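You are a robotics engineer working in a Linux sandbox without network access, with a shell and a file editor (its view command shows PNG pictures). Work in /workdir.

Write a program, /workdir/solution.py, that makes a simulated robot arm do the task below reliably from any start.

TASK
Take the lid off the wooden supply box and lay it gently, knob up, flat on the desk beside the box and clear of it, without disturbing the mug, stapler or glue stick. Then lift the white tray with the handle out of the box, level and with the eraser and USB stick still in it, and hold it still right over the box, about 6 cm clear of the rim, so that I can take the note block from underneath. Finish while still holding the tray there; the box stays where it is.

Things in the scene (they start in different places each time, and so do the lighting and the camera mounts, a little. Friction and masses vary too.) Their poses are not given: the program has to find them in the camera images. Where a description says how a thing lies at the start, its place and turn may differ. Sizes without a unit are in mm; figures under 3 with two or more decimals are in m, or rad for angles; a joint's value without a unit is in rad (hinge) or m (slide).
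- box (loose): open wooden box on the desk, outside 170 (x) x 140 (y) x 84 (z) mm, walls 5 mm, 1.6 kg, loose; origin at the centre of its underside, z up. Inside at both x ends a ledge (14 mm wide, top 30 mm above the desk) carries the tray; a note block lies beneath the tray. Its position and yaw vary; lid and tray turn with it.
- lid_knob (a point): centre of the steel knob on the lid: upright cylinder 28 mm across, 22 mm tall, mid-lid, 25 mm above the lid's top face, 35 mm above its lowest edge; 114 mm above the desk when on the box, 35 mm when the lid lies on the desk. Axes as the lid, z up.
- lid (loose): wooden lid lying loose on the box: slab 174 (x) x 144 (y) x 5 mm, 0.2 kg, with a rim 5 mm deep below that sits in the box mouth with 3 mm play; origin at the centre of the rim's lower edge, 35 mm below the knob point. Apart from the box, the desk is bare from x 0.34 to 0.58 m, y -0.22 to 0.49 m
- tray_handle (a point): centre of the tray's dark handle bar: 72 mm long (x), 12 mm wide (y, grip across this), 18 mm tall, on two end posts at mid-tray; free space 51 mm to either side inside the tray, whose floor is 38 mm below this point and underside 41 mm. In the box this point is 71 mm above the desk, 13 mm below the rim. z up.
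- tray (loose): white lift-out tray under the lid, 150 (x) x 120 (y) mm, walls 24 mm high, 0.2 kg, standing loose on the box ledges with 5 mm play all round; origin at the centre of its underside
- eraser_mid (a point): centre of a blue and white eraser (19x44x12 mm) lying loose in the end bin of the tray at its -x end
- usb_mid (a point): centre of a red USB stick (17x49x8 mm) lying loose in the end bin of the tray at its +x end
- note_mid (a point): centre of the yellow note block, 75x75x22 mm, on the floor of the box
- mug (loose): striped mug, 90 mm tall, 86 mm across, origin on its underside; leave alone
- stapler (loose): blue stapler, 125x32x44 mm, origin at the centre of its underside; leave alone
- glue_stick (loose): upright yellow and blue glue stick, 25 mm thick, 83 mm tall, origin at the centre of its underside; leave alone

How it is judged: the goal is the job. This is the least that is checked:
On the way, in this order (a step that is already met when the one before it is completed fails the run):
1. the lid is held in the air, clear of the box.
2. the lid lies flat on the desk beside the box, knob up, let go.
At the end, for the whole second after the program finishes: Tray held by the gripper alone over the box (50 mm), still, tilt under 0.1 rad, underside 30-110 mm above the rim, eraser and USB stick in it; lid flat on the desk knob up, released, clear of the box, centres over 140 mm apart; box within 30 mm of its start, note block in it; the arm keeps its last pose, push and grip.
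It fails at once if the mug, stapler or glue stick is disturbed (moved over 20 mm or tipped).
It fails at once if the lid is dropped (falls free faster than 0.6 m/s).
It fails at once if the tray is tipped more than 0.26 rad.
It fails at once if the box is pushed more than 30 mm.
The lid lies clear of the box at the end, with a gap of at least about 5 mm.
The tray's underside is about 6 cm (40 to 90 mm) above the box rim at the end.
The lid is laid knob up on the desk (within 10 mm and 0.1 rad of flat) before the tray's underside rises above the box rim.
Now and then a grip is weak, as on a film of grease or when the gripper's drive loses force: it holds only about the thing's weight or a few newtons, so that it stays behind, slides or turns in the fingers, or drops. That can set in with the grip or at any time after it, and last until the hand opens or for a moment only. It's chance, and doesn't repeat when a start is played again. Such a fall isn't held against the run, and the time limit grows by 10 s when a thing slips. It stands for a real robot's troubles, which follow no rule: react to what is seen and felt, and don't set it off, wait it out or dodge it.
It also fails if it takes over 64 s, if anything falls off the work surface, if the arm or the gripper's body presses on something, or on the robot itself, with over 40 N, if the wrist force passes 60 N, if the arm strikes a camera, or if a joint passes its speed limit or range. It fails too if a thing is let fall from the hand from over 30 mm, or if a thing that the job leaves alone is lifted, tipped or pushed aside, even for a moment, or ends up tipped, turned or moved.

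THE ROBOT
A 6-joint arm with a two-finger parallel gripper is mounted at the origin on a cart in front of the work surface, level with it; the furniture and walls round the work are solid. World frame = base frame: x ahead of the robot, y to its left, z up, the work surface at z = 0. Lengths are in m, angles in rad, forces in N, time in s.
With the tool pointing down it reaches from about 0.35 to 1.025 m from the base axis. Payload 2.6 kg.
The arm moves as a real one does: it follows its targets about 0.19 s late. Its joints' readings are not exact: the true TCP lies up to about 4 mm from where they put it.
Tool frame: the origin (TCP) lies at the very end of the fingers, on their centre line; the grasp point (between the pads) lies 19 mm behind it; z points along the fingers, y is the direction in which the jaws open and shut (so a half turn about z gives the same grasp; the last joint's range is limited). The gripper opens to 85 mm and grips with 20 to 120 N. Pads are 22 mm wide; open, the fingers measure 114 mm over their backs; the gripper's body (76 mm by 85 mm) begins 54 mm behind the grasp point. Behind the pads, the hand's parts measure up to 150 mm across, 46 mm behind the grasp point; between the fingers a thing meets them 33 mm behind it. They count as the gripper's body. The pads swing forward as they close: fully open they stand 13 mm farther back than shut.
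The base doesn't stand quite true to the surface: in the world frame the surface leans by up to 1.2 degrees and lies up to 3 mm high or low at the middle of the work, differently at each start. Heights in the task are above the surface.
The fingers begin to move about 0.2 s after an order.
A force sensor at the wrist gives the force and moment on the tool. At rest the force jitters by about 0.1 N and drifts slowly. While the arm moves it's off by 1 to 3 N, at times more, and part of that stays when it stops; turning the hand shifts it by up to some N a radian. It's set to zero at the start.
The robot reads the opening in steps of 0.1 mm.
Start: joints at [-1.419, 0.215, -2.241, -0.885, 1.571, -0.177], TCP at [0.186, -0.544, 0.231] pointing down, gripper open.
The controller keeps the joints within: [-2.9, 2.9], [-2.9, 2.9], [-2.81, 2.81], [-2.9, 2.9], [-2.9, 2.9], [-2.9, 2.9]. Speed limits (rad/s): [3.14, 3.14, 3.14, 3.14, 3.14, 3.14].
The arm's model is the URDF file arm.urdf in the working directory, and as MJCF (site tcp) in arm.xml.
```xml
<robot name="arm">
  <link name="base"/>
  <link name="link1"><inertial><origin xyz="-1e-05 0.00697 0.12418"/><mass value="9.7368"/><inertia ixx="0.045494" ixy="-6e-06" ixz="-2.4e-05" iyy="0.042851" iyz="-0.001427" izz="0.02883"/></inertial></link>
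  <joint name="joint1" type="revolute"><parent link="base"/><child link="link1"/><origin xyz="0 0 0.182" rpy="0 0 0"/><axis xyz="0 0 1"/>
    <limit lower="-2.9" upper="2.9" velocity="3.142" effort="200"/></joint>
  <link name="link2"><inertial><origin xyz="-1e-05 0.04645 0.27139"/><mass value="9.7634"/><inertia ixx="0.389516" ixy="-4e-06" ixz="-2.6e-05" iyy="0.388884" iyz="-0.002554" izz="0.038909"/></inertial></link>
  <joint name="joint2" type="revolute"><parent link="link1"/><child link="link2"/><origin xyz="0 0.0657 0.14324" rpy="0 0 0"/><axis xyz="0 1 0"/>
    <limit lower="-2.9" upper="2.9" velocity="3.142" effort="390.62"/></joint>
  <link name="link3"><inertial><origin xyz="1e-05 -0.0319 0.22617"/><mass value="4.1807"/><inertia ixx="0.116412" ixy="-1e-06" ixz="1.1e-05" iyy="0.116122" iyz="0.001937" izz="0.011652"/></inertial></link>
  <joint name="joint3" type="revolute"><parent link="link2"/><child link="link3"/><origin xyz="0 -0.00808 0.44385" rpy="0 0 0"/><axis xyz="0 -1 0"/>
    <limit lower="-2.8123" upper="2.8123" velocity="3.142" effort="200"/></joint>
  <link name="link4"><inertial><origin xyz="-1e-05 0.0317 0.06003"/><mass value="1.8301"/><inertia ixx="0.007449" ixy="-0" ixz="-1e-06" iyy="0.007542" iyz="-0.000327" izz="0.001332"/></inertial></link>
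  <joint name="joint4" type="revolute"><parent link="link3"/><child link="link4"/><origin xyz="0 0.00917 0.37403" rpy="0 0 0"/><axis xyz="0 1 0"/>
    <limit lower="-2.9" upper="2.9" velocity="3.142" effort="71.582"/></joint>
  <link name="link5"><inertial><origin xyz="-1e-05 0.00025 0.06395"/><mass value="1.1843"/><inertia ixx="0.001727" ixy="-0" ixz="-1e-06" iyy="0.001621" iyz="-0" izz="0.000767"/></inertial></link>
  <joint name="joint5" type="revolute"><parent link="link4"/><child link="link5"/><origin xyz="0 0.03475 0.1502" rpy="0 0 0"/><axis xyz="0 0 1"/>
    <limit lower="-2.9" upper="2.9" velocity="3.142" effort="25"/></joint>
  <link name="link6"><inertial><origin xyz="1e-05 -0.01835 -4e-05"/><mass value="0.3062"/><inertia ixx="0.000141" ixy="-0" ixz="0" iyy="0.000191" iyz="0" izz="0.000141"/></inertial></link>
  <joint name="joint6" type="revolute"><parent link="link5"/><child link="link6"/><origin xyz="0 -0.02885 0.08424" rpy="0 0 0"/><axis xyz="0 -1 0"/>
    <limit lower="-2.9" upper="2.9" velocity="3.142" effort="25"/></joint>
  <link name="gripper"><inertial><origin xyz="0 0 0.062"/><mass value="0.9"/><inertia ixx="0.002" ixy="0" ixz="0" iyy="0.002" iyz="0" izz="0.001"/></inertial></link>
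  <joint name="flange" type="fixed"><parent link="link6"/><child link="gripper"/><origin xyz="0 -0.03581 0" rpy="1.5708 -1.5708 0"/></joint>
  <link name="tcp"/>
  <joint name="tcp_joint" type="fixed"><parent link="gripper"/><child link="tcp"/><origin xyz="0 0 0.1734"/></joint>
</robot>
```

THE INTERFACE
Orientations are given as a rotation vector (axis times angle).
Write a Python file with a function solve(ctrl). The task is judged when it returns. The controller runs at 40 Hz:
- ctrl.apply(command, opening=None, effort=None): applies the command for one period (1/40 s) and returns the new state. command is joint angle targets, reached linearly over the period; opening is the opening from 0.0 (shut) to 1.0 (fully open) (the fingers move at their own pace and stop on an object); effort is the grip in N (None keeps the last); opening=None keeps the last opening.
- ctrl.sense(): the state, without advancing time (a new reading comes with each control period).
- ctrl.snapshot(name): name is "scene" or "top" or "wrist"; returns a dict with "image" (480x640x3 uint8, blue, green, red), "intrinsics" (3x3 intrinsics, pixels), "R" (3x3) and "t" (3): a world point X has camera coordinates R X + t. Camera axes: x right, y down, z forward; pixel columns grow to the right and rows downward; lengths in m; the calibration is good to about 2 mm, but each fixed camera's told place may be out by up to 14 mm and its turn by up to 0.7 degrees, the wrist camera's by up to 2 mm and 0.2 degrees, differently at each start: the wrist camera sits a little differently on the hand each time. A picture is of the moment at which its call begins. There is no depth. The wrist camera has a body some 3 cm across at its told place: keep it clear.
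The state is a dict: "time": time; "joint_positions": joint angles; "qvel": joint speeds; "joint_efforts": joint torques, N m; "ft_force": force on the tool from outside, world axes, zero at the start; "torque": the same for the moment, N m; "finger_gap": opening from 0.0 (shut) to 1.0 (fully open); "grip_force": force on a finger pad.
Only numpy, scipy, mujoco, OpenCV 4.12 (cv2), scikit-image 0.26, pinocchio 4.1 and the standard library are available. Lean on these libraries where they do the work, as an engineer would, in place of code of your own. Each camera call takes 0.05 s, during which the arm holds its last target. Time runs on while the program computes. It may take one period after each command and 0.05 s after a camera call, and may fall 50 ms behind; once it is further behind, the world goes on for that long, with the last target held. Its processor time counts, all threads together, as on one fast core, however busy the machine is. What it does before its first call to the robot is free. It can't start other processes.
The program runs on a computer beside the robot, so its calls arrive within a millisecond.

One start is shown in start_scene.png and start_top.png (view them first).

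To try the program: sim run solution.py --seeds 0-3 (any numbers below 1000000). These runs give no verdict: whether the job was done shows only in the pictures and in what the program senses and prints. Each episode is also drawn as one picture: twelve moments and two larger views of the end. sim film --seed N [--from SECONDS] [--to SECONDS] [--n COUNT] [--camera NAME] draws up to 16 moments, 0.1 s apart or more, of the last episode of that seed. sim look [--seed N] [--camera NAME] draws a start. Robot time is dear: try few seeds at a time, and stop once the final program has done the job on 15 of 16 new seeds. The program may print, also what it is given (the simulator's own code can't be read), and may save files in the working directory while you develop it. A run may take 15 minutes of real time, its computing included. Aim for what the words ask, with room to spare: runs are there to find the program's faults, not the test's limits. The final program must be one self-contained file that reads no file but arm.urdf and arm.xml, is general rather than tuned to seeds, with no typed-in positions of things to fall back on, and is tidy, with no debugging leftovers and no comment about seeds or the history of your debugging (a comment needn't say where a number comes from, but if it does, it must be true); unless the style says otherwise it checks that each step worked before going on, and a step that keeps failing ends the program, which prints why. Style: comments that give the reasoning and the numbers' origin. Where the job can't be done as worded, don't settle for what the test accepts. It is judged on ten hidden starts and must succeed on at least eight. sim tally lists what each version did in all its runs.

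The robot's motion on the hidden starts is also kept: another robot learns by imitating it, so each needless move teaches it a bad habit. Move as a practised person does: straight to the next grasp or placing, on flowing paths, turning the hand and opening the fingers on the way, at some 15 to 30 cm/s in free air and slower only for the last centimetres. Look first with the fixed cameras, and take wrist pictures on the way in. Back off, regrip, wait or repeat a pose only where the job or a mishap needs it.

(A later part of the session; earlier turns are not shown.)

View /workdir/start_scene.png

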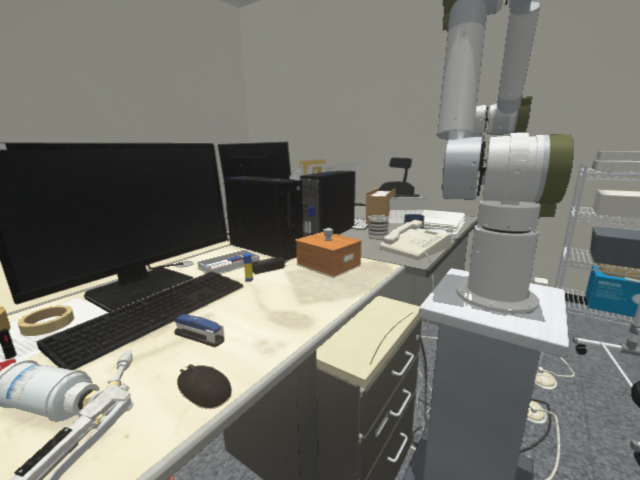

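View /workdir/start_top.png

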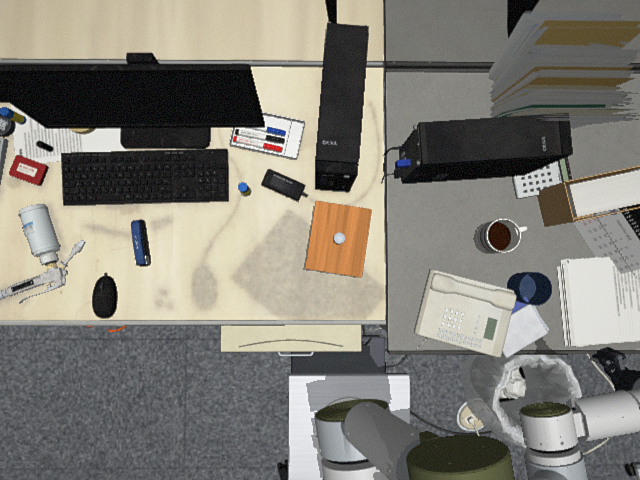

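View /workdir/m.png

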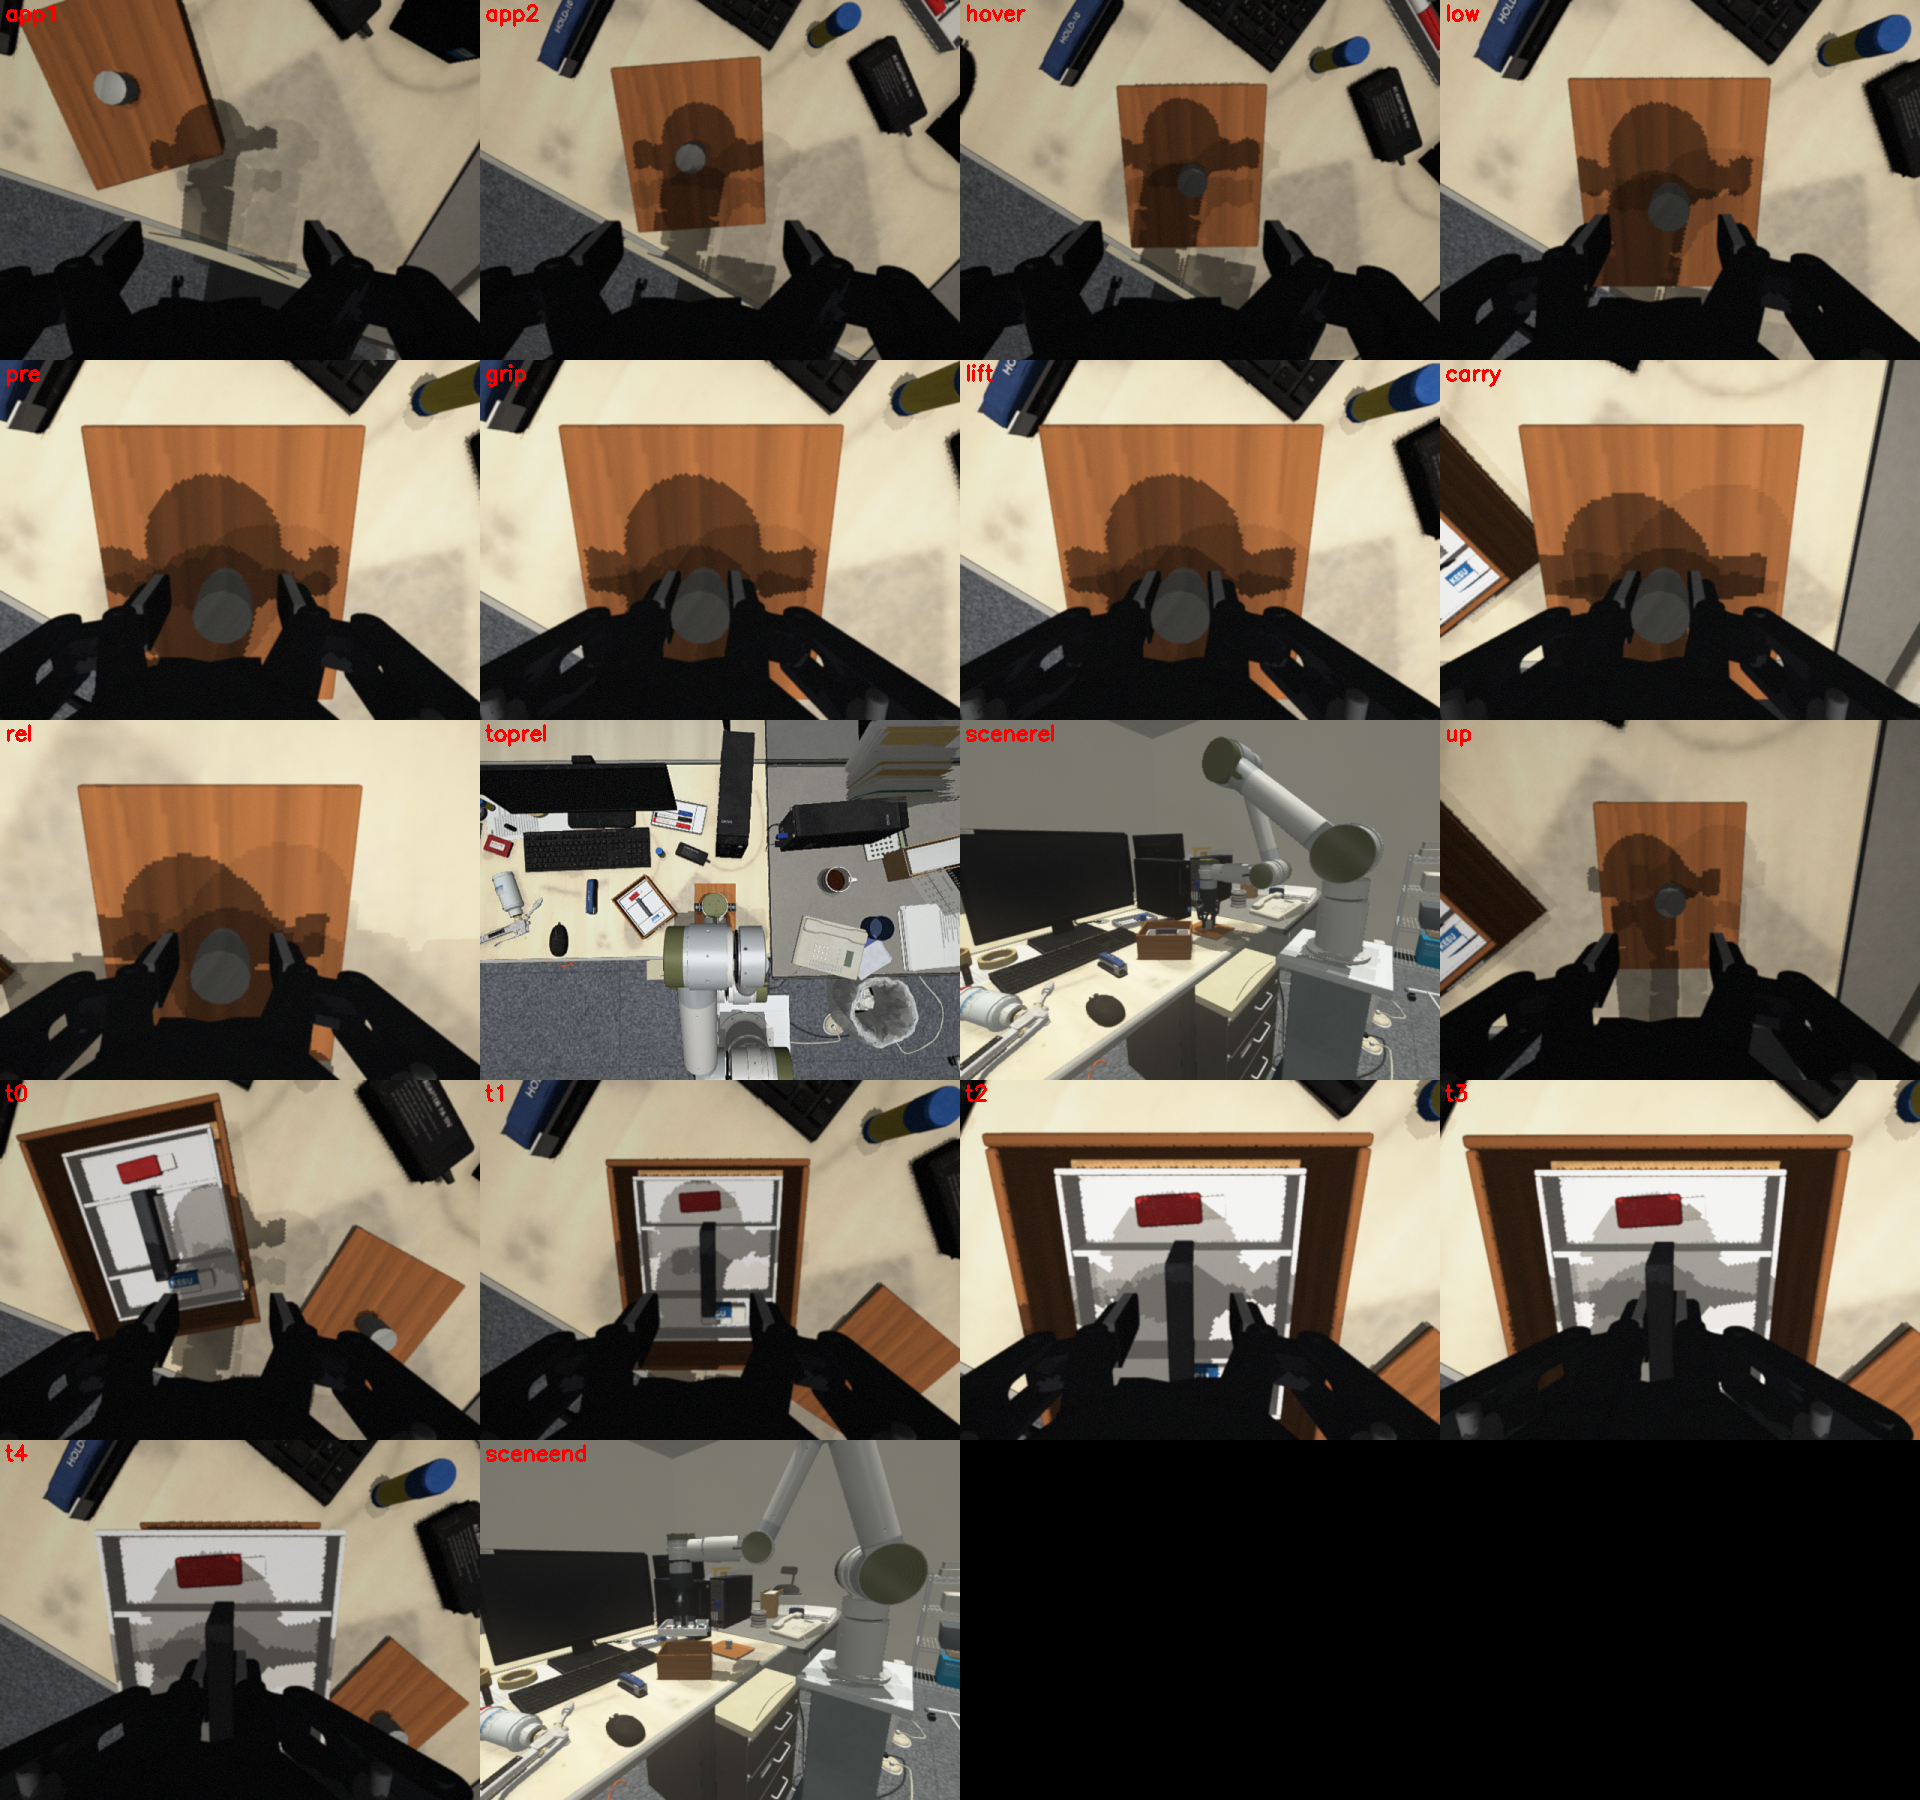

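```bash
cd /workdir; cat > solution.py <<'E'
"""Lay the supply box's lid on the desk, then lift the tray and hold it over the box.

The top camera finds the box; wrist pictures taken on the way in correct each
grasp. The wrist camera's pose comes from the same joint readings as the TCP's,
so their error all but cancels. Moves overlap and add up, which rounds the
corners of a path and lets a correction join a move that is under way.

A pose is (x, y, z, yaw, tilt about world x, tilt about world y) of a frame with
z up. The hand's frame is at the TCP, with the jaws along y and the camera at +x.
"""
from dataclasses import dataclass
from typing import Callable

import cv2
import mujoco
import numpy as np
from scipy.optimize import differential_evolution, least_squares
from scipy.spatial.transform import Rotation

cv2.setNumThreads(1)  # the time of all threads is charged, so more gain nothing

# From the task description.
PERIOD = 1 / 40
FULL_OPENING = 0.085
JOINT_RANGE = np.array([2.9, 2.9, 2.81, 2.9, 2.9, 2.9])
BARE_MIN, BARE_MAX = np.array([0.34, -0.22]), np.array([0.58, 0.49])
RIM_HEIGHT = 0.084
LID_ON_BOX = 0.089            # top face: knob point at 114 mm, less 25 mm
LID_DEPTH = 0.010             # 5 mm slab and 5 mm rim
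TRAY_WALL = 0.024
TRAY_IN_BOX = 0.030 + TRAY_WALL               # top of its walls, on the ledges
TRAY_HELD = RIM_HEIGHT + 0.060 + TRAY_WALL    # the same, 6 cm clear of the rim

DESK_SEAM_Y = -0.09           # two desk tops meet here, measured in the top picture
LID_GAP = 0.030               # to the box: plainly clear of it, yet beside it
TRAVEL_SPEED = 0.27           # within the 15 to 30 cm/s asked for in free air
VERTICAL_SPEED = 0.20
LIFT_SPEED = 0.15             # slowest free-air pace: the box leaves 3 to 5 mm play
TOUCH_SPEED = 0.014           # the arm is stiff, so contact is met at a creep
TURN_SPEED = 1.0
RAMP = 0.35                   # time to reach speed, and so the overlap of two moves
SETTLE = 0.3                  # the arm's 0.19 s lag, and a margin
SURVEY_HEIGHT = 0.21          # TCP height at which the whole box is in the wrist view
SLIP_SHIFT, SLIP_TILT = 0.004, 0.04   # well inside 20 mm in height and 0.1 rad
TRIES = 4


class Failure(Exception):
    """The job cannot go on."""


class Mishap(Exception):
    """A step went wrong and the thing has to be looked for again."""


class Slip(Exception):
    """The grip is failing, but the thing is still between the fingers."""


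# ------------------------------------------------------------------ geometry

def frame(pose):
    """The 4x4 transform of a pose."""
    T = np.eye(4)
    T[:3, :3] = Rotation.from_euler("zxy", pose[3:]).as_matrix()
    T[:3, 3] = pose[:3]
    return T


def pose_of(T):
    return np.r_[T[:3, 3], Rotation.from_matrix(T[:3, :3]).as_euler("zxy")]


def transform(T, points):
    return points @ T[:3, :3].T + T[:3, 3]


def raised(pose, height):
    return pose + np.array([0, 0, height, 0, 0, 0])


def tilt(pose):
    return np.hypot(pose[4], pose[5])


def nearest_turn(angle, reference, period):
    """The angle, plus whole periods, that is nearest to the reference."""
    return angle - period * np.round((angle - reference) / period)


def footprint_gap(half, xy, yaw, other):
    """Gap between equal rectangles at (xy, yaw) and at the pose `other`.

    It is taken along the best separating axis, so the true gap is no smaller.
    """
    def extent(angle):
        return half[0] * np.abs(np.cos(angle)) + half[1] * np.abs(np.sin(angle))

    dx, dy = (xy - other[:2]).T
    axes = (yaw, yaw + np.pi / 2, other[3], other[3] + np.pi / 2)
    return np.max([np.abs(dx * np.cos(a) + dy * np.sin(a))
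                   - extent(a - yaw) - extent(a - other[3]) for a in axes], axis=0)


# -------------------------------------------------------------------- vision

def wood(bgr):
    """Positive on wood. In the pictures green/red is about 0.6 on the wood and over
    0.9 on the desk; a ratio also holds in the hand's deep shadow."""
    return 0.78 * bgr[..., 2] - bgr[..., 1] - 1


def white(bgr):
    """Positive on the tray, lit or shaded: neither brown (blue/red under 0.7) nor black."""
    return np.minimum(bgr[..., 0] - 0.7 * bgr[..., 2], bgr[..., 0] - 35)


def is_black(bgr):
    """Black pixels may be the fingers, which say nothing of what lies behind them."""
    return bgr.max(axis=-1) < 18


@dataclass
class Thing:
    """A rectangle of one material with a grip above its centre, which is its origin."""
    name: str
    material: Callable
    half: tuple           # half length and half width of the outline
    grip_half: tuple      # the same for a rectangle within the grip's top face
    grip_top: float       # height of that face above the outline
    grip_width: float
    tcp_height: float     # of the TCP above the outline when grasping
    opening: float        # of the fingers on the way in
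    effort: float

    def outline(self, per_side):
        """Points along the four sides, short of the corners, and their outward normals."""
        normals = np.repeat([[1., 0, 0], [0, 1, 0], [-1, 0, 0], [0, -1, 0]], per_side, axis=0)
        along = np.tile(np.linspace(-0.9, 0.9, per_side), 4)[:, None]
        return (normals + along * np.cross([0, 0, 1], normals)) * [*self.half, 0], normals

    def corners(self):
        return grid(self.half, 0, 2)


# The fingertips stay 9 mm above the lid, so the pads cover all the knob. A moderate
# grip is ample for 2 N and lets the knob slide rather than press hard on the desk.
LID = Thing("lid", wood, half=(0.087, 0.072), grip_half=(0.009, 0.009), grip_top=0.036,
            grip_width=0.028, tcp_height=0.009, opening=0.058, effort=30)
# The bar's centre is 17 mm above the walls and the grasp point 19 mm behind the TCP.
# Open 44 mm, the fingers are 73 mm over their backs, in at least 102 mm of room.
# Only friction keeps the tray from pitching, hence the firmer grip.
TRAY = Thing("tray", white, half=(0.075, 0.060), grip_half=(0.032, 0.003), grip_top=0.026,
             grip_width=0.012, tcp_height=-0.002, opening=0.044, effort=60)


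def grid(half, height, n):
    """n x n points that span a level rectangle."""
    x, y = np.meshgrid(np.linspace(-half[0], half[0], n), np.linspace(-half[1], half[1], n))
    return np.c_[x.ravel(), y.ravel(), np.full(n * n, height)]


class Picture:
    def __init__(self, shot):
        self.image = cv2.GaussianBlur(shot["image"], (3, 3), 0).astype(np.float32)
        self.KR = np.asarray(shot["intrinsics"]) @ shot["R"]
        self.eye = -np.asarray(shot["R"]).T @ shot["t"]

    def project(self, points):
        p = (points - self.eye) @ self.KR.T
        return p[..., :2] / p[..., 2:]

    def rays(self, pixels):
        return np.c_[pixels, np.ones(len(pixels))] @ np.linalg.inv(self.KR).T

    def on_plane(self, rays, T):
        """Where the rays meet the xy plane of the frame T, in that frame."""
        eye, rays = (self.eye - T[:3, 3]) @ T[:3, :3], rays @ T[:3, :3]
        return eye - rays * (eye[2] / rays[:, 2:])

    def colours(self, points):
        """Colours at a 2-D array of world points; black outside the picture."""
        pixels = self.project(points).astype(np.float32)
        return cv2.remap(self.image, pixels, None, cv2.INTER_LINEAR)


def find_closed_lid(picture):
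    """The lid's pose on the box: the lid-sized patch of wood on the bare part of the desk."""
    mask = (wood(picture.image) > 0).astype(np.uint8)
    mask = cv2.morphologyEx(mask, cv2.MORPH_OPEN, np.ones((3, 3)))
    plane = frame(raised(np.zeros(6), LID_ON_BOX))
    best, least = None, 0.05  # a glimpse of the box's sides can add 2 cm each way
    for contour in cv2.findContours(mask, cv2.RETR_EXTERNAL, cv2.CHAIN_APPROX_SIMPLE)[0]:
        points = picture.on_plane(picture.rays(contour[:, 0]), plane)
        centre, (a, b), angle = cv2.minAreaRect(points[:, :2].astype(np.float32))
        error = abs(max(a, b) - 2 * LID.half[0]) + abs(min(a, b) - 2 * LID.half[1])
        if error < least and np.all((BARE_MIN < centre) & (centre < BARE_MAX)):
            yaw = np.radians(angle if a > b else angle + 90)
            best, least = np.array([*centre, LID_ON_BOX, yaw, 0, 0]), error
    return best


def robust_pose(errors, start, guess):
    """The pose that minimises errors(pose), given in mm, with outliers discounted.

    A weak pull to the guess settles whatever the picture leaves open.
    """
    spread = np.array([0.03, 0.03, 0.01, 0.2, 0.05, 0.05])
    return least_squares(lambda p: np.r_[errors(p), (p - guess) / spread], start,
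                         x_scale=spread, loss="soft_l1", ftol=1e-3, max_nfev=12).x


def fit_outline(picture, thing, guess, reach=0.015):
    """Fit the thing's outline to edges within `reach` of the guess; None if it isn't there."""
    points, normals = thing.outline(24)
    pose = guess
    for span in (reach, 0.004):
        T = frame(pose)
        offsets = np.arange(-span, span, 0.0004)
        probes = transform(T, points[:, None] + normals[:, None] * offsets[:, None])
        inside = thing.material(picture.colours(probes)) > 0
        edge = inside[:, :-1] & ~inside[:, 1:]
        rows = np.arange(len(points))
        at = np.argmin(np.where(edge, np.abs(offsets[1:]), np.inf), axis=1)
        found = (probes[rows, at] + probes[rows, at + 1]) / 2
        beyond = picture.colours(found[None] + 0.002 * normals @ T[:3, :3].T)[0]
        # Seen from outside, a side merges with the box's wall or hides behind it.
        eye = transform(np.linalg.inv(T), picture.eye)
        from_within = np.sum((eye - points) * normals, axis=1) < 0.012
        use = edge.any(axis=1) & ~is_black(beyond) & from_within
        rays = found[use] - picture.eye

        def errors(p):
            miss = picture.on_plane(rays, frame(p)) - points[use]
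            return 1000 * np.sum(miss * normals[use], axis=1)

        pose = robust_pose(errors, pose, guess)

    # Edges must fix both directions, and the face must be of the right material:
    # the open box has almost the lid's outline.
    support = np.abs(normals[use][np.abs(errors(pose)) < 1]).sum(axis=0)[:2]
    face = picture.colours(transform(frame(pose), 0.85 * grid(thing.half, 0, 10))[None])
    filled = thing.material(face)[~is_black(face)] > 0
    return pose if support.min() >= 8 and filled.sum() > 0.65 * filled.size else None


def search(picture, thing, near, heights, max_tilt):
    """Find a fallen thing at any yaw and tilt within 15 cm of `near`; None if it isn't seen.

    The best pose has the material just inside the outline and over the face, and
    none of it just outside the outline or on the grip.
    """
    votes = np.sign(thing.material(picture.image))
    votes = cv2.GaussianBlur(votes, (0, 0), 2)
    points, normals = thing.outline(12)
    groups = [(points - 0.003 * normals, 1), (points + 0.003 * normals, -1),
              (0.7 * grid(thing.half, 0, 6), 1), (grid(thing.grip_half, thing.grip_top, 4), -0.5)]
    model = np.vstack([p for p, _ in groups])
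    weights = np.concatenate([np.full(len(p), w / len(p)) for p, w in groups])

    def cost(poses):
        turns = Rotation.from_euler("zxy", poses[3:].T).as_matrix()
        pixels = picture.project(model @ turns.transpose(0, 2, 1) + poses[:3].T[:, None])
        return -cv2.remap(votes, pixels.astype(np.float32), None, cv2.INTER_LINEAR) @ weights

    # Most falls end nearly level; searching that case apart makes it surer to be found.
    results = [differential_evolution(
        cost, [(near[0] - 0.15, near[0] + 0.15), (near[1] - 0.15, near[1] + 0.15), heights,
               (near[3] - np.pi / 2, near[3] + np.pi / 2), (-lean, lean), (-lean, lean)],
        strategy="rand1bin", popsize=25, maxiter=200, mutation=(0.3, 0.7), recombination=0.9,
        vectorized=True, updating="deferred", polish=False) for lean in (0.1, max_tilt)]
    return fit_outline(picture, thing, min(results, key=lambda r: r.fun).x, reach=0.008)


class TrayTracker:
    """Follows the held tray by the marks inside it: once it is lifted, its white
    outline is lost against the pale desk."""

    def __init__(self, picture, pose):
        self.first = self.detail(picture)
        # The part ahead of the fingers, a tracking window's half width within the walls.
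        patch = np.array([[0.02, -0.055, 0], [0.07, -0.055, 0], [0.07, 0.055, 0], [0.02, 0.055, 0]])
        corners = picture.project(transform(frame(pose), patch)).astype(np.int32)
        mask = cv2.fillConvexPoly(np.zeros_like(self.first), corners, 1)
        self.pixels = cv2.goodFeaturesToTrack(self.first, 60, 0.01, 8, mask=mask, blockSize=5)
        if self.pixels is None:
            raise Mishap("nothing of the tray is seen under the hand")
        self.points = picture.on_plane(picture.rays(self.pixels[:, 0]), frame(pose))

    @staticmethod
    def detail(picture):
        """Local contrast, which stays the same when the exposure changes."""
        grey = np.log(cv2.cvtColor(picture.image, cv2.COLOR_BGR2GRAY) + 30)
        return np.clip(128 + 150 * (grey - cv2.blur(grey, (9, 9))), 0, 255).astype(np.uint8)

    def locate(self, picture, guess):
        """The tray's pose, from the marks that track there and back; None if too few do."""
        now = self.detail(picture)
        flow = dict(winSize=(15, 15), maxLevel=2)
        there, ok, _ = cv2.calcOpticalFlowPyrLK(self.first, now, self.pixels, None, **flow)
        back, _, _ = cv2.calcOpticalFlowPyrLK(now, self.first, there, None, **flow)
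        good = (ok[:, 0] == 1) & (np.linalg.norm(back - self.pixels, axis=2)[:, 0] < 1)
        if good.sum() < 8:
            return None
        rays = picture.rays(there[good, 0])

        def errors(p):
            return 1000 * (picture.on_plane(rays, frame(p)) - self.points[good])[:, :2].ravel()

        return robust_pose(errors, guess, guess)


# -------------------------------------------------------------------- motion

class Move:
    """A change of pose at a steady speed, with cosine ramps in and out."""

    def __init__(self, start, change, speed, ramp_in, ramp_out, bow):
        self.start, self.change, self.bow = start, change, bow
        self.ramp_in, self.ramp_out = ramp_in, ramp_out
        ramps = (ramp_in + ramp_out) / 2
        self.span = max(np.linalg.norm(change[:3]) / speed,
                        np.linalg.norm(change[3:]) / TURN_SPEED, ramps)
        self.end = start + self.span + ramps

    def at(self, time):
        def covered(t, ramp):
            u = min(max(t, 0), ramp)
            return u / 2 - ramp * np.sin(np.pi * u / ramp) / (2 * np.pi) + max(t - ramp, 0)

        share = (covered(time - self.start, self.ramp_in)
                 - covered(time - self.end + self.ramp_out, self.ramp_out)) / self.span
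        return share * self.change + 4 * share * (1 - share) * self.bow


class Arm:
    TOOL_TO_HAND = np.diag([1., -1, -1])

    def __init__(self, ctrl):
        self.model = mujoco.MjModel.from_xml_path("arm.xml")
        self.data = mujoco.MjData(self.model)
        self.ctrl = ctrl
        self.state = ctrl.sense()
        self.joints = np.array(self.state["joint_positions"])
        self.opening, self.effort = FULL_OPENING, None
        self.clock = 0.0  # the moves' own time: a long computation makes no target jump
        self.halt()

    def forward(self, joints):
        self.data.qpos[:] = joints
        mujoco.mj_kinematics(self.model, self.data)
        site = self.data.site("tcp")
        T = np.eye(4)
        T[:3, :3], T[:3, 3] = site.xmat.reshape(3, 3) @ self.TOOL_TO_HAND, site.xpos
        return T

    def inverse(self, pose):
        """Newton steps from the last joint target, which is never far off."""
        want, joints, J = frame(pose), self.joints.copy(), np.zeros((6, 6))
        for _ in range(3):
            T = self.forward(joints)
            mujoco.mj_comPos(self.model, self.data)
            mujoco.mj_jacSite(self.model, self.data, J[:3], J[3:], self.model.site("tcp").id)
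            turn = Rotation.from_matrix(want[:3, :3] @ T[:3, :3].T).as_rotvec()
            joints += np.linalg.solve(J, np.r_[want[:3, 3] - T[:3, 3], turn])
        if np.any(np.abs(joints) > JOINT_RANGE):
            raise Failure("the path leads out of the joints' range")
        return joints

    @property
    def hand(self):
        return self.forward(self.state["joint_positions"])

    @property
    def gap(self):
        return self.state["finger_gap"] * FULL_OPENING

    def halt(self):
        """Stop where the hand is now, not where its targets have run ahead to."""
        self.origin = self.goal = pose_of(self.hand)
        self.moves = []

    def move(self, goal, speed=TRAVEL_SPEED, start=None, ramp_in=RAMP, ramp_out=RAMP, bow=0):
        """Add a move from the last goal to this one; returns the time at which it ends."""
        goal = goal.copy()
        goal[3] = nearest_turn(goal[3], self.goal[3], 2 * np.pi)
        start = self.clock if start is None else max(start, self.clock)
        self.moves.append(Move(start, goal - self.goal, speed, ramp_in, ramp_out, bow))
        self.goal = goal
        return self.moves[-1].end

    def step(self, periods=1):
        self.clock += periods * PERIOD
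        self.joints = self.inverse(self.origin + sum(m.at(self.clock) for m in self.moves))
        self.state = self.ctrl.apply(self.joints, self.opening / FULL_OPENING, self.effort)

    def run(self, end, until=None):
        """Follow the moves up to the time `end`; True if `until` cut that short."""
        while self.clock < end:
            self.step()
            if until is not None and until():
                return True
        return False

    def look(self):
        """A wrist picture in passing. The target rests for two periods meanwhile, so
        the steps before and after it are double and the hand keeps its pace."""
        self.step(2)
        shot = self.ctrl.snapshot("wrist")
        hand = self.hand
        self.step(2)
        return Picture(shot), hand


# ------------------------------------------------------------------- the job

def choose_lid_place(box):
    """The place on the bare desk, clear of the box, that takes least travel and turning."""
    x, y, turn = (a.ravel() for a in np.meshgrid(
        np.arange(BARE_MIN[0] + LID.half[1], BARE_MAX[0] - LID.half[1], 0.008),
        np.arange(BARE_MIN[1] + LID.half[1], BARE_MAX[1] - LID.half[1], 0.008),
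        np.radians(np.arange(-90, 91, 10))))
    xy, yaw = np.c_[x, y], box[3] + turn
    c, s = np.abs(np.cos(yaw)), np.abs(np.sin(yaw))
    extent = np.c_[c, s] * LID.half[0] + np.c_[s, c] * LID.half[1]
    margin = 0.012  # twice the error of the joints (4 mm) and wrist camera (2 mm) together
    free = np.all((xy - extent > BARE_MIN + margin) & (xy + extent < BARE_MAX - margin), axis=1)
    free &= footprint_gap(LID.half, xy, yaw, box) >= LID_GAP
    if not free.any():
        raise Failure("there is no room for the lid beside the box")
    # A radian counts as 5 cm of travel; across the seam the lid might not lie flat.
    cost = (np.linalg.norm(xy - box[:2], axis=1) + 0.05 * np.abs(turn)
            + 5 * np.maximum(DESK_SEAM_Y - (y - extent[:, 1]), 0))
    best = np.argmin(np.where(free, cost, np.inf))
    return np.array([*xy[best], box[2] + LID_DEPTH, yaw[best], 0, 0])


class Job:
    def __init__(self, ctrl):
        self.arm = Arm(ctrl)
        self.box = None       # pose of the centre of its underside
        self.thing = LID      # what is being handled
        self.in_hand = None   # its frame in the hand's frame
        self.tracker = None

    # ---- grasping

    def hand_over(self, pose, height=0.0):
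        """The hand's pose for grasping the thing, drawn back by `height` along the fingers."""
        if tilt(pose) < 0.06:  # the desk's lean and the fit's noise: keep the hand upright
            pose = np.r_[pose[:4], 0, 0]
        return np.r_[transform(frame(pose), np.array([0, 0, self.thing.tcp_height + height])),
                     pose[3:]]

    def easy_way_round(self, pose):
        """Lid and tray are the same after a half turn: take the yaw nearer to the bearing
        from the base, which keeps the last joint near the middle of its range."""
        return np.r_[pose[:3], nearest_turn(pose[3], np.arctan2(pose[1], pose[0]), np.pi), pose[4:]]

    def sight(self, guess, reach=0.015):
        pose = fit_outline(self.arm.look()[0], self.thing, guess, reach)
        if pose is None:
            raise Mishap(f"the {self.thing.name} is not seen where it should be")
        return pose

    def descend(self, pose):
        """Go down around the grip, corrected by a picture on the way; returns the pose seen."""
        arm = self.arm
        arm.opening = self.thing.opening
        end = arm.move(self.hand_over(pose), VERTICAL_SPEED, ramp_out=0.6)
        arm.run(arm.clock + 0.2)  # by then the move that led here has all but ended
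        pose = self.sight(pose)
        arm.run(max(end, arm.move(self.hand_over(pose), ramp_in=0.25, ramp_out=0.25)))
        return pose

    def holding(self):
        return abs(self.arm.gap - self.thing.grip_width) < 0.005

    def firm(self):
        return self.arm.state["grip_force"] > 0.5 * self.thing.effort

    def grip(self, pose):
        arm = self.arm
        arm.opening, arm.effort = 0.0, self.thing.effort
        arm.run(arm.clock + 0.9, until=self.firm)  # closing takes about 0.45 s
        arm.run(arm.clock + 0.05)
        # The jaws draw the grip to their centre line.
        self.in_hand = np.linalg.inv(arm.hand) @ frame(pose)
        self.in_hand[1, 3] = 0
        self.check_firm()

    def release(self):
        arm = self.arm
        arm.opening = self.thing.opening
        if not arm.run(arm.clock + 1.5, until=lambda: arm.gap > self.thing.grip_width + 0.008):
            raise Failure("the fingers do not open")

    # ---- carrying

    def check_held(self):
        if not self.holding():
            raise Mishap(f"the {self.thing.name} is not between the fingers")

    def check_firm(self):
        self.check_held()
        if not self.firm():
            raise Slip(f"the grip on the {self.thing.name} has lost its force")

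    def has_slid(self):
        """Look whether the thing has moved in the hand, and if so note where it is now."""
        picture, hand = self.arm.look()
        self.check_held()
        expected = pose_of(hand @ self.in_hand)
        seen = (fit_outline(picture, LID, expected) if self.thing is LID
                else self.tracker.locate(picture, expected))
        if seen is None:
            return True
        if abs(seen[2] - expected[2]) < SLIP_SHIFT and tilt(seen - expected) < SLIP_TILT:
            return False
        self.in_hand = np.linalg.inv(hand) @ frame(seen)
        return True

    def check_in_place(self):
        if self.has_slid():
            raise Slip(f"the {self.thing.name} has moved in the fingers")

    def hand_for(self, pose):
        """The hand's pose that puts the held thing at this pose."""
        return pose_of(frame(pose) @ np.linalg.inv(self.in_hand))

    def set_down(self, pose):
        """Lower the held thing to about this pose until the wrist feels it land.

        The last 9 mm are crept: over a 25 cm carry the desk's lean makes up to 5 mm,
        and the joints' readings 4 mm. Returns whether it landed near that height.
        """
        arm = self.arm
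        goal = self.hand_for(pose)
        above = np.clip(arm.goal[2] - goal[2], 0, 0.009)
        slow = arm.move(raised(goal, above), VERTICAL_SPEED, ramp_out=0.5)
        end = arm.move(raised(goal, -0.012), TOUCH_SPEED, start=slow - 0.15,
                       ramp_in=0.1, ramp_out=0.1)
        pushes = []

        def landed():
            # The sensor is off by 3 N or more at speed, but steady at a creep.
            self.check_held()
            pushes.append(arm.state["ft_force"][2])
            return pushes[-1] - np.median(pushes[-16:]) > (2.5 if arm.clock > slow else 6)

        felt = arm.run(end + SETTLE, until=landed)
        arm.halt()
        height = arm.goal[2] - goal[2]
        if felt:  # take back the overshoot, so as not to lean on it
            arm.move(raised(arm.goal, 0.0007), ramp_in=0.05, ramp_out=0.05)
        return height < 0.02

    def look_for(self):
        """After a mishap: open, rise for a view of all round the hand, and find the thing."""
        arm = self.arm
        arm.halt()
        near = arm.goal
        self.release()
        end = arm.move(np.r_[near[:2], SURVEY_HEIGHT, near[3:]])
        # 4 cm back along the hand's x, the fingers hide less of the spot.
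        back = near[:2] - 0.04 * np.array([np.cos(near[3]), np.sin(near[3])])
        arm.run(arm.move(np.r_[back, SURVEY_HEIGHT, near[3], 0, 0], start=end - RAMP))
        for _ in range(TRIES):
            # From on the desk to on top of the box, and as steep as leaning on the box.
            pose = search(arm.look()[0], self.thing, near, heights=(0, 0.12), max_tilt=0.8)
            if pose is not None:
                pose = self.easy_way_round(pose)
                arm.run(arm.move(self.hand_over(pose, 0.09)) - RAMP)
                return pose
        raise Failure(f"the {self.thing.name} is not found with its grip upward")

    def persist(self, attempt, pose):
        """Repeat an attempt until it succeeds. It returns None then, or else the pose
        at which it has put the thing down for a fresh grip."""
        for _ in range(TRIES):
            try:
                pose = attempt(self.look_for() if pose is None else pose)
                if pose is None:
                    return
            except Mishap as mishap:
                print(f"{mishap}: looking for it")
                pose = None
        raise Failure(f"the {self.thing.name} could not be handled in {TRIES} tries")

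    # ---- the steps

    def go_to_lid(self):
        """Swing over to the box; returns the lid's pose while the hand is still arriving."""
        arm = self.arm
        lid = find_closed_lid(Picture(arm.ctrl.snapshot("top")))
        if lid is None:
            raise Failure("the top camera does not show the box")
        lid = self.easy_way_round(lid)
        height = SURVEY_HEIGHT - LID_ON_BOX - LID.tcp_height
        over = self.hand_over(lid, height)
        # A straight line may pass inside the 0.35 m inner reach: bow it out to 0.42 m.
        middle = (arm.goal[:2] + over[:2]) / 2
        bow = middle * max(0.42 / np.linalg.norm(middle) - 1, 0)
        arm.opening = LID.opening
        arm.run(arm.move(over, bow=np.r_[bow, 0, 0, 0, 0]) - RAMP - 0.05)
        # The top camera may be 3 cm out (14 mm, and 0.7 degrees over 1.35 m).
        seen = fit_outline(arm.look()[0], LID, lid, reach=0.04)
        if seen is not None:  # otherwise the picture on the way down has to decide
            lid = np.r_[seen[:4], 0, 0]
            arm.move(self.hand_over(lid, height), ramp_in=0.25, ramp_out=0.25)
        return lid

    def move_lid(self, lid):
        arm = self.arm
        lid = self.descend(lid)
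        if self.box is None:
            self.box = np.r_[lid[:2], lid[2] - LID_ON_BOX, lid[3], 0, 0]
        place = choose_lid_place(self.box)
        place[3] = nearest_turn(place[3], lid[3], np.pi)
        try:
            self.grip(lid)
            # Up until 4 cm over the rim. The carry joins in late, so that fingers which
            # leave the lid behind are off the knob before they move sideways.
            lowest = transform(frame(lid), LID.corners())[:, 2].min() - LID_DEPTH
            rise = self.box[2] + RIM_HEIGHT + 0.04 - lowest
            top = arm.move(raised(arm.goal, rise), LIFT_SPEED, ramp_in=0.3)
            over = self.hand_for(np.r_[place[:2], lid[2] + rise, place[3:]])
            end = arm.move(over, start=top - 0.25)
            arm.run(top - 0.2, until=self.check_firm)
            self.check_in_place()
        except Slip as slip:
            print(f"{slip}: putting it back to grip again")
            arm.halt()
            self.set_down(lid)
            self.release()
            return lid
        # From here on the desk is the nearest place to put it, however weak the grip.
        arm.run(end - RAMP - 0.05, until=self.check_held)
        if self.has_slid():
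            print("the lid has moved in the fingers: allowing for that")
        if not self.set_down(place):
            raise Failure("the lid met something well above the desk")
        self.release()
        lid = self.sight(pose_of(arm.hand @ self.in_hand))
        if tilt(lid) > 0.08 or footprint_gap(LID.half, lid[:2], lid[3], self.box) < 0.01:
            print("the lid is not flat and clear of the box: laying it again")
            return lid
        return None

    def go_to_tray(self):
        """Arc from the lid over the box's wall; returns where the tray should be."""
        arm = self.arm
        self.thing = TRAY
        tray = raised(self.box, TRAY_IN_BOX)
        over = self.hand_over(tray, 0.08)  # fingertips about 5 cm above the rim
        top = arm.move(np.r_[arm.goal[:2], over[2], arm.goal[3:]])
        arm.run(arm.move(over, start=top - RAMP - 0.1) - RAMP)
        return tray

    def lift_tray(self, tray):
        arm = self.arm
        tray = self.descend(tray)
        box = np.r_[self.box[:3], nearest_turn(self.box[3], tray[3], np.pi), 0, 0]
        try:
            self.grip(tray)
            picture, hand = arm.look()
            self.tracker = TrayTracker(picture, pose_of(hand @ self.in_hand))
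            end = arm.move(self.hand_over(raised(box, TRAY_HELD)), LIFT_SPEED, ramp_out=0.5)
            # Look once while the box's walls would still guide it back, and once at rest.
            for moment in (arm.clock + 0.5, end + SETTLE):
                arm.run(moment, until=self.check_firm)
                self.check_in_place()
            self.check_firm()
        except Slip as slip:
            print(f"{slip}: putting it back to grip again")
            arm.halt()
            self.has_slid()
            if not self.set_down(tray):
                raise Failure("the tray caught on the box on its way back")
            self.release()
            return tray
        return None


def solve(ctrl):
    job = Job(ctrl)
    try:
        job.persist(job.move_lid, job.go_to_lid())
        job.persist(job.lift_tray, job.go_to_tray())
        print("Done: the lid is on the desk and the tray is held over the box.")
    except Failure as failure:
        print(f"Stopped: {failure}.")
E
cat > dev/w.py <<'E'
import sys,pickle,time,numpy as np
sys.path.insert(0,'/workdir');sys.dont_write_bytecode=True
import solution as S
np.set_printoptions(precision=4,suppress=True,linewidth=160)
FAULT=None
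class W:
    def __init__(s,c):s.c=c;s.log=[];s.pics=[];s.st=None;s.mem={}
    def sense(s):s.st=s.c.sense();return s.st
    def apply(s,q,o=None,e=None):
        if FAULT:o=FAULT(s,o,e)
        s.st=s.c.apply(q,o,e);s.log.append(dict(s.st,q=q.copy(),o=o));return s.st
    def snapshot(s,n):
        c=s.c.snapshot(n);s.pics.append(dict(c,name=n,time=s.st['time'],joints=s.st['joint_positions']));return c
def solve(ctrl):
    w=W(ctrl);fits=[]
    f0=S.fit_outline;l0=S.TrayTracker.locate
    def rep(n,g,r,t):
        fits.append((len(w.pics)-1,n,g,r));print('%.2f %s'%(w.st['time'],n),r,'d',None if r is None else ((r-g)*1000).round(1),'%dms'%((time.process_time()-t)*1000))
    def f(p,th,g,reach=.015):
        t=time.process_time();r=f0(p,th,g,reach);rep(th.name,g,r,t);return r
    def l(s,p,g):
        t=time.process_time();r=l0(s,p,g);rep('track',g,r,t);return r
    S.fit_outline=f;S.TrayTracker.locate=l
    try:S.solve(w)
    finally:
        S.fit_outline=f0;S.TrayTracker.locate=l0
        n=f'/workdir/dev/r_{time.time()%1e5:.2f}.pkl';print(n);pickle.dump((w.log,w.pics,fits),open(n,'wb'))
E
sim run dev/w.py --seeds 0-2
```

```text
seed 0: ran (12.92 s)
  peaks (forces smoothed over 0.04 s; joint_speed as a share of its limit): {'wrist_N': 7.97, 'joint_speed': 0.29}
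  printed:
    2.80 lid [ 0.4499  0.1264  0.0899 -0.3679  0.009   0.0106] d [-8.1 -2.6  0.9 34.1  9.  10.6] 7ms
    3.12 lid [ 0.4517  0.1253  0.0901 -0.374   0.0065  0.0081] d [ 1.8 -1.1  0.3 -6.   6.5  8.1] 5ms
    4.88 lid [ 0.4464  0.1252  0.1072 -0.3778  0.0084  0.0188] d [ 0.1  0.2  0.4 -2.   2.6 -3.9] 5ms
    5.50 lid [ 0.4549  0.218   0.1361 -0.3801 -0.0017  0.0026] d [ 0.2  0.7  0.3 -4.5 -7.3 -4.2] 4ms
    7.47 lid [ 0.4607  0.3172  0.0136 -0.3763 -0.0043  0.0005] d [ 0.5  1.   1.3 -2.5 -4.8  1.5] 7ms
    8.80 tray [ 0.4538  0.1267  0.0587 -0.3759  0.0221 -0.0081] d [ 2.1  1.4  3.5 -1.9 22.1 -8.1] 7ms
    10.65 track [ 0.4556  0.1268  0.0841 -0.378   0.0129  0.01  ] d [ 0.4  0.4  0.4 -2.5 -9.1 17. ] 3ms
    11.62 track [ 0.4509  0.1251  0.1684 -0.3624 -0.0029  0.0103] d [  0.1  -0.1   0.9  11.4 -24.8  15.2] 3ms
    Done: the lid is on the desk and the tray is held over the box.
    /workdir/dev/r_17401.38.pkl
seed 1: ran (21.22 s)
  peaks (forces smoothed over 0.04 s; joint_speed as a share of its limit): {'wrist_N': 6.08, 'joint_speed': 0.37}
  printed:
    3.15 lid [ 0.4803  0.2136  0.0875 -0.5194  0.0083  0.0128] d [ 11.2 -17.   -1.5  20.9   8.3  12.8] 6ms
    3.48 lid [ 0.4823  0.2135  0.088  -0.5205 -0.0095  0.0202] d [ 2.  -0.1  0.5 -1.1 -9.5 20.2] 6ms
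    5.22 lid [ 0.4793  0.2144  0.1057 -0.5213 -0.0173  0.0272] d [ 1.2  1.7 -0.  -0.8 -5.5 -4.1] 6ms
    5.85 lid [ 0.472   0.1196  0.1329 -0.4366 -0.0118  0.0164] d [ 1.1  1.6 -0.  -1.  -0.8 -1.9] 4ms
    7.88 lid [ 0.461   0.0204  0.0098 -0.3452 -0.0035  0.0218] d [ 0.6  1.2  0.2  1.7 -2.9 23.1] 6ms
    9.22 tray [ 0.4813  0.213   0.0549 -0.5226 -0.0027  0.0038] d [-1.  -0.5  2.  -2.1 -2.7  3.8] 3ms
    11.07 track [ 0.4826  0.214   0.0814 -0.5228  0.0105  0.0544] d [ 0.2  0.5  1.5 -0.3 13.2 48.7] 6ms
    the tray has moved in the fingers: putting it back to grip again
    11.18 track [ 0.4826  0.2135  0.0945 -0.5168 -0.0179 -0.0201] d [ -0.2  -0.5  -1.9   6.1 -28.4 -73.5] 6ms
    13.25 tray [ 0.4832  0.2141  0.0546 -0.5265 -0.0034  0.0125] d [ 1.9  1.  -0.4 -3.9 -0.7  8.7] 3ms
    15.10 track [ 0.482   0.2139  0.0803 -0.5322  0.0312  0.0501] d [ 0.3  0.1  1.  -5.7 35.4 33.1] 4ms
    the tray has moved in the fingers: putting it back to grip again
    15.20 track [ 0.482   0.2138  0.0956 -0.5317  0.022   0.0198] d [ -0.   -0.1   0.2   0.5  -9.4 -29.2] 1ms
    17.07 tray [ 0.4846  0.2146  0.0548 -0.5195 -0.0011  0.0084] d [ 1.4  0.5  0.3  7.   2.3 -4. ] 5ms
    18.98 track [ 0.4866  0.2147  0.0864 -0.5262  0.0025 -0.0071] d [  0.3   0.1   0.2  -5.9   3.5 -13.6] 4ms
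    19.93 track [ 0.4821  0.2134  0.1673 -0.5251  0.0087  0.0201] d [ 0.5  0.   1.2 -4.4 10.   9.9] 3ms
    Done: the lid is on the desk and the tray is held over the box.
    /workdir/dev/r_17408.66.pkl
seed 2: ran (12.9 s)
  peaks (forces smoothed over 0.04 s; joint_speed as a share of its limit): {'wrist_N': 7.41, 'joint_speed': 0.34}
  printed:
    2.75 lid [ 0.4204  0.1219  0.0851  0.4194  0.0108 -0.0083] d [-12.2  -4.9  -3.9  19.4  10.8  -8.3] 9ms
    3.08 lid [ 0.4229  0.1204  0.0864  0.4184  0.0146 -0.0084] d [ 2.4 -1.4  1.3 -1.  14.6 -8.4] 7ms
    4.83 lid [ 0.4179  0.1218  0.1041  0.4151 -0.0234 -0.0088] d [  0.8   2.    0.5  -2.2 -37.2 -14.7] 7ms
    5.50 lid [ 0.4398  0.2232  0.132   0.3213 -0.0058 -0.0012] d [ -0.3   0.7   0.1  -5.  -15.3  -1.2] 6ms
    7.40 lid [ 0.4609  0.3253  0.0103  0.2434  0.0035 -0.0067] d [ 0.7  1.2  0.6 -1.   3.  -5.8] 6ms
    8.78 tray [ 0.4253  0.1223  0.0554  0.4164  0.0091 -0.0032] d [ 2.4  1.8  4.1 -2.   9.1 -3.2] 4ms
    10.62 track [ 0.4264  0.1216  0.079   0.423   0.0099 -0.037 ] d [  0.1  -0.   -1.2   6.8   1.6 -35.7] 4ms
    11.60 track [0.4217 0.1201 0.1642 0.4155 0.0036 0.0061] d [-0.1 -0.   0.5 -2.6 -4.7  5.8] 2ms
    Done: the lid is on the desk and the tray is held over the box.
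    /workdir/dev/r_17403.23.pkl
seed 0 drawn, picture: /workdir/pics/film_6_0.png
seed 1 drawn, picture: /workdir/pics/film_6_1.png
seed 2 drawn, picture: /workdir/pics/film_6_2.png
3 run
```

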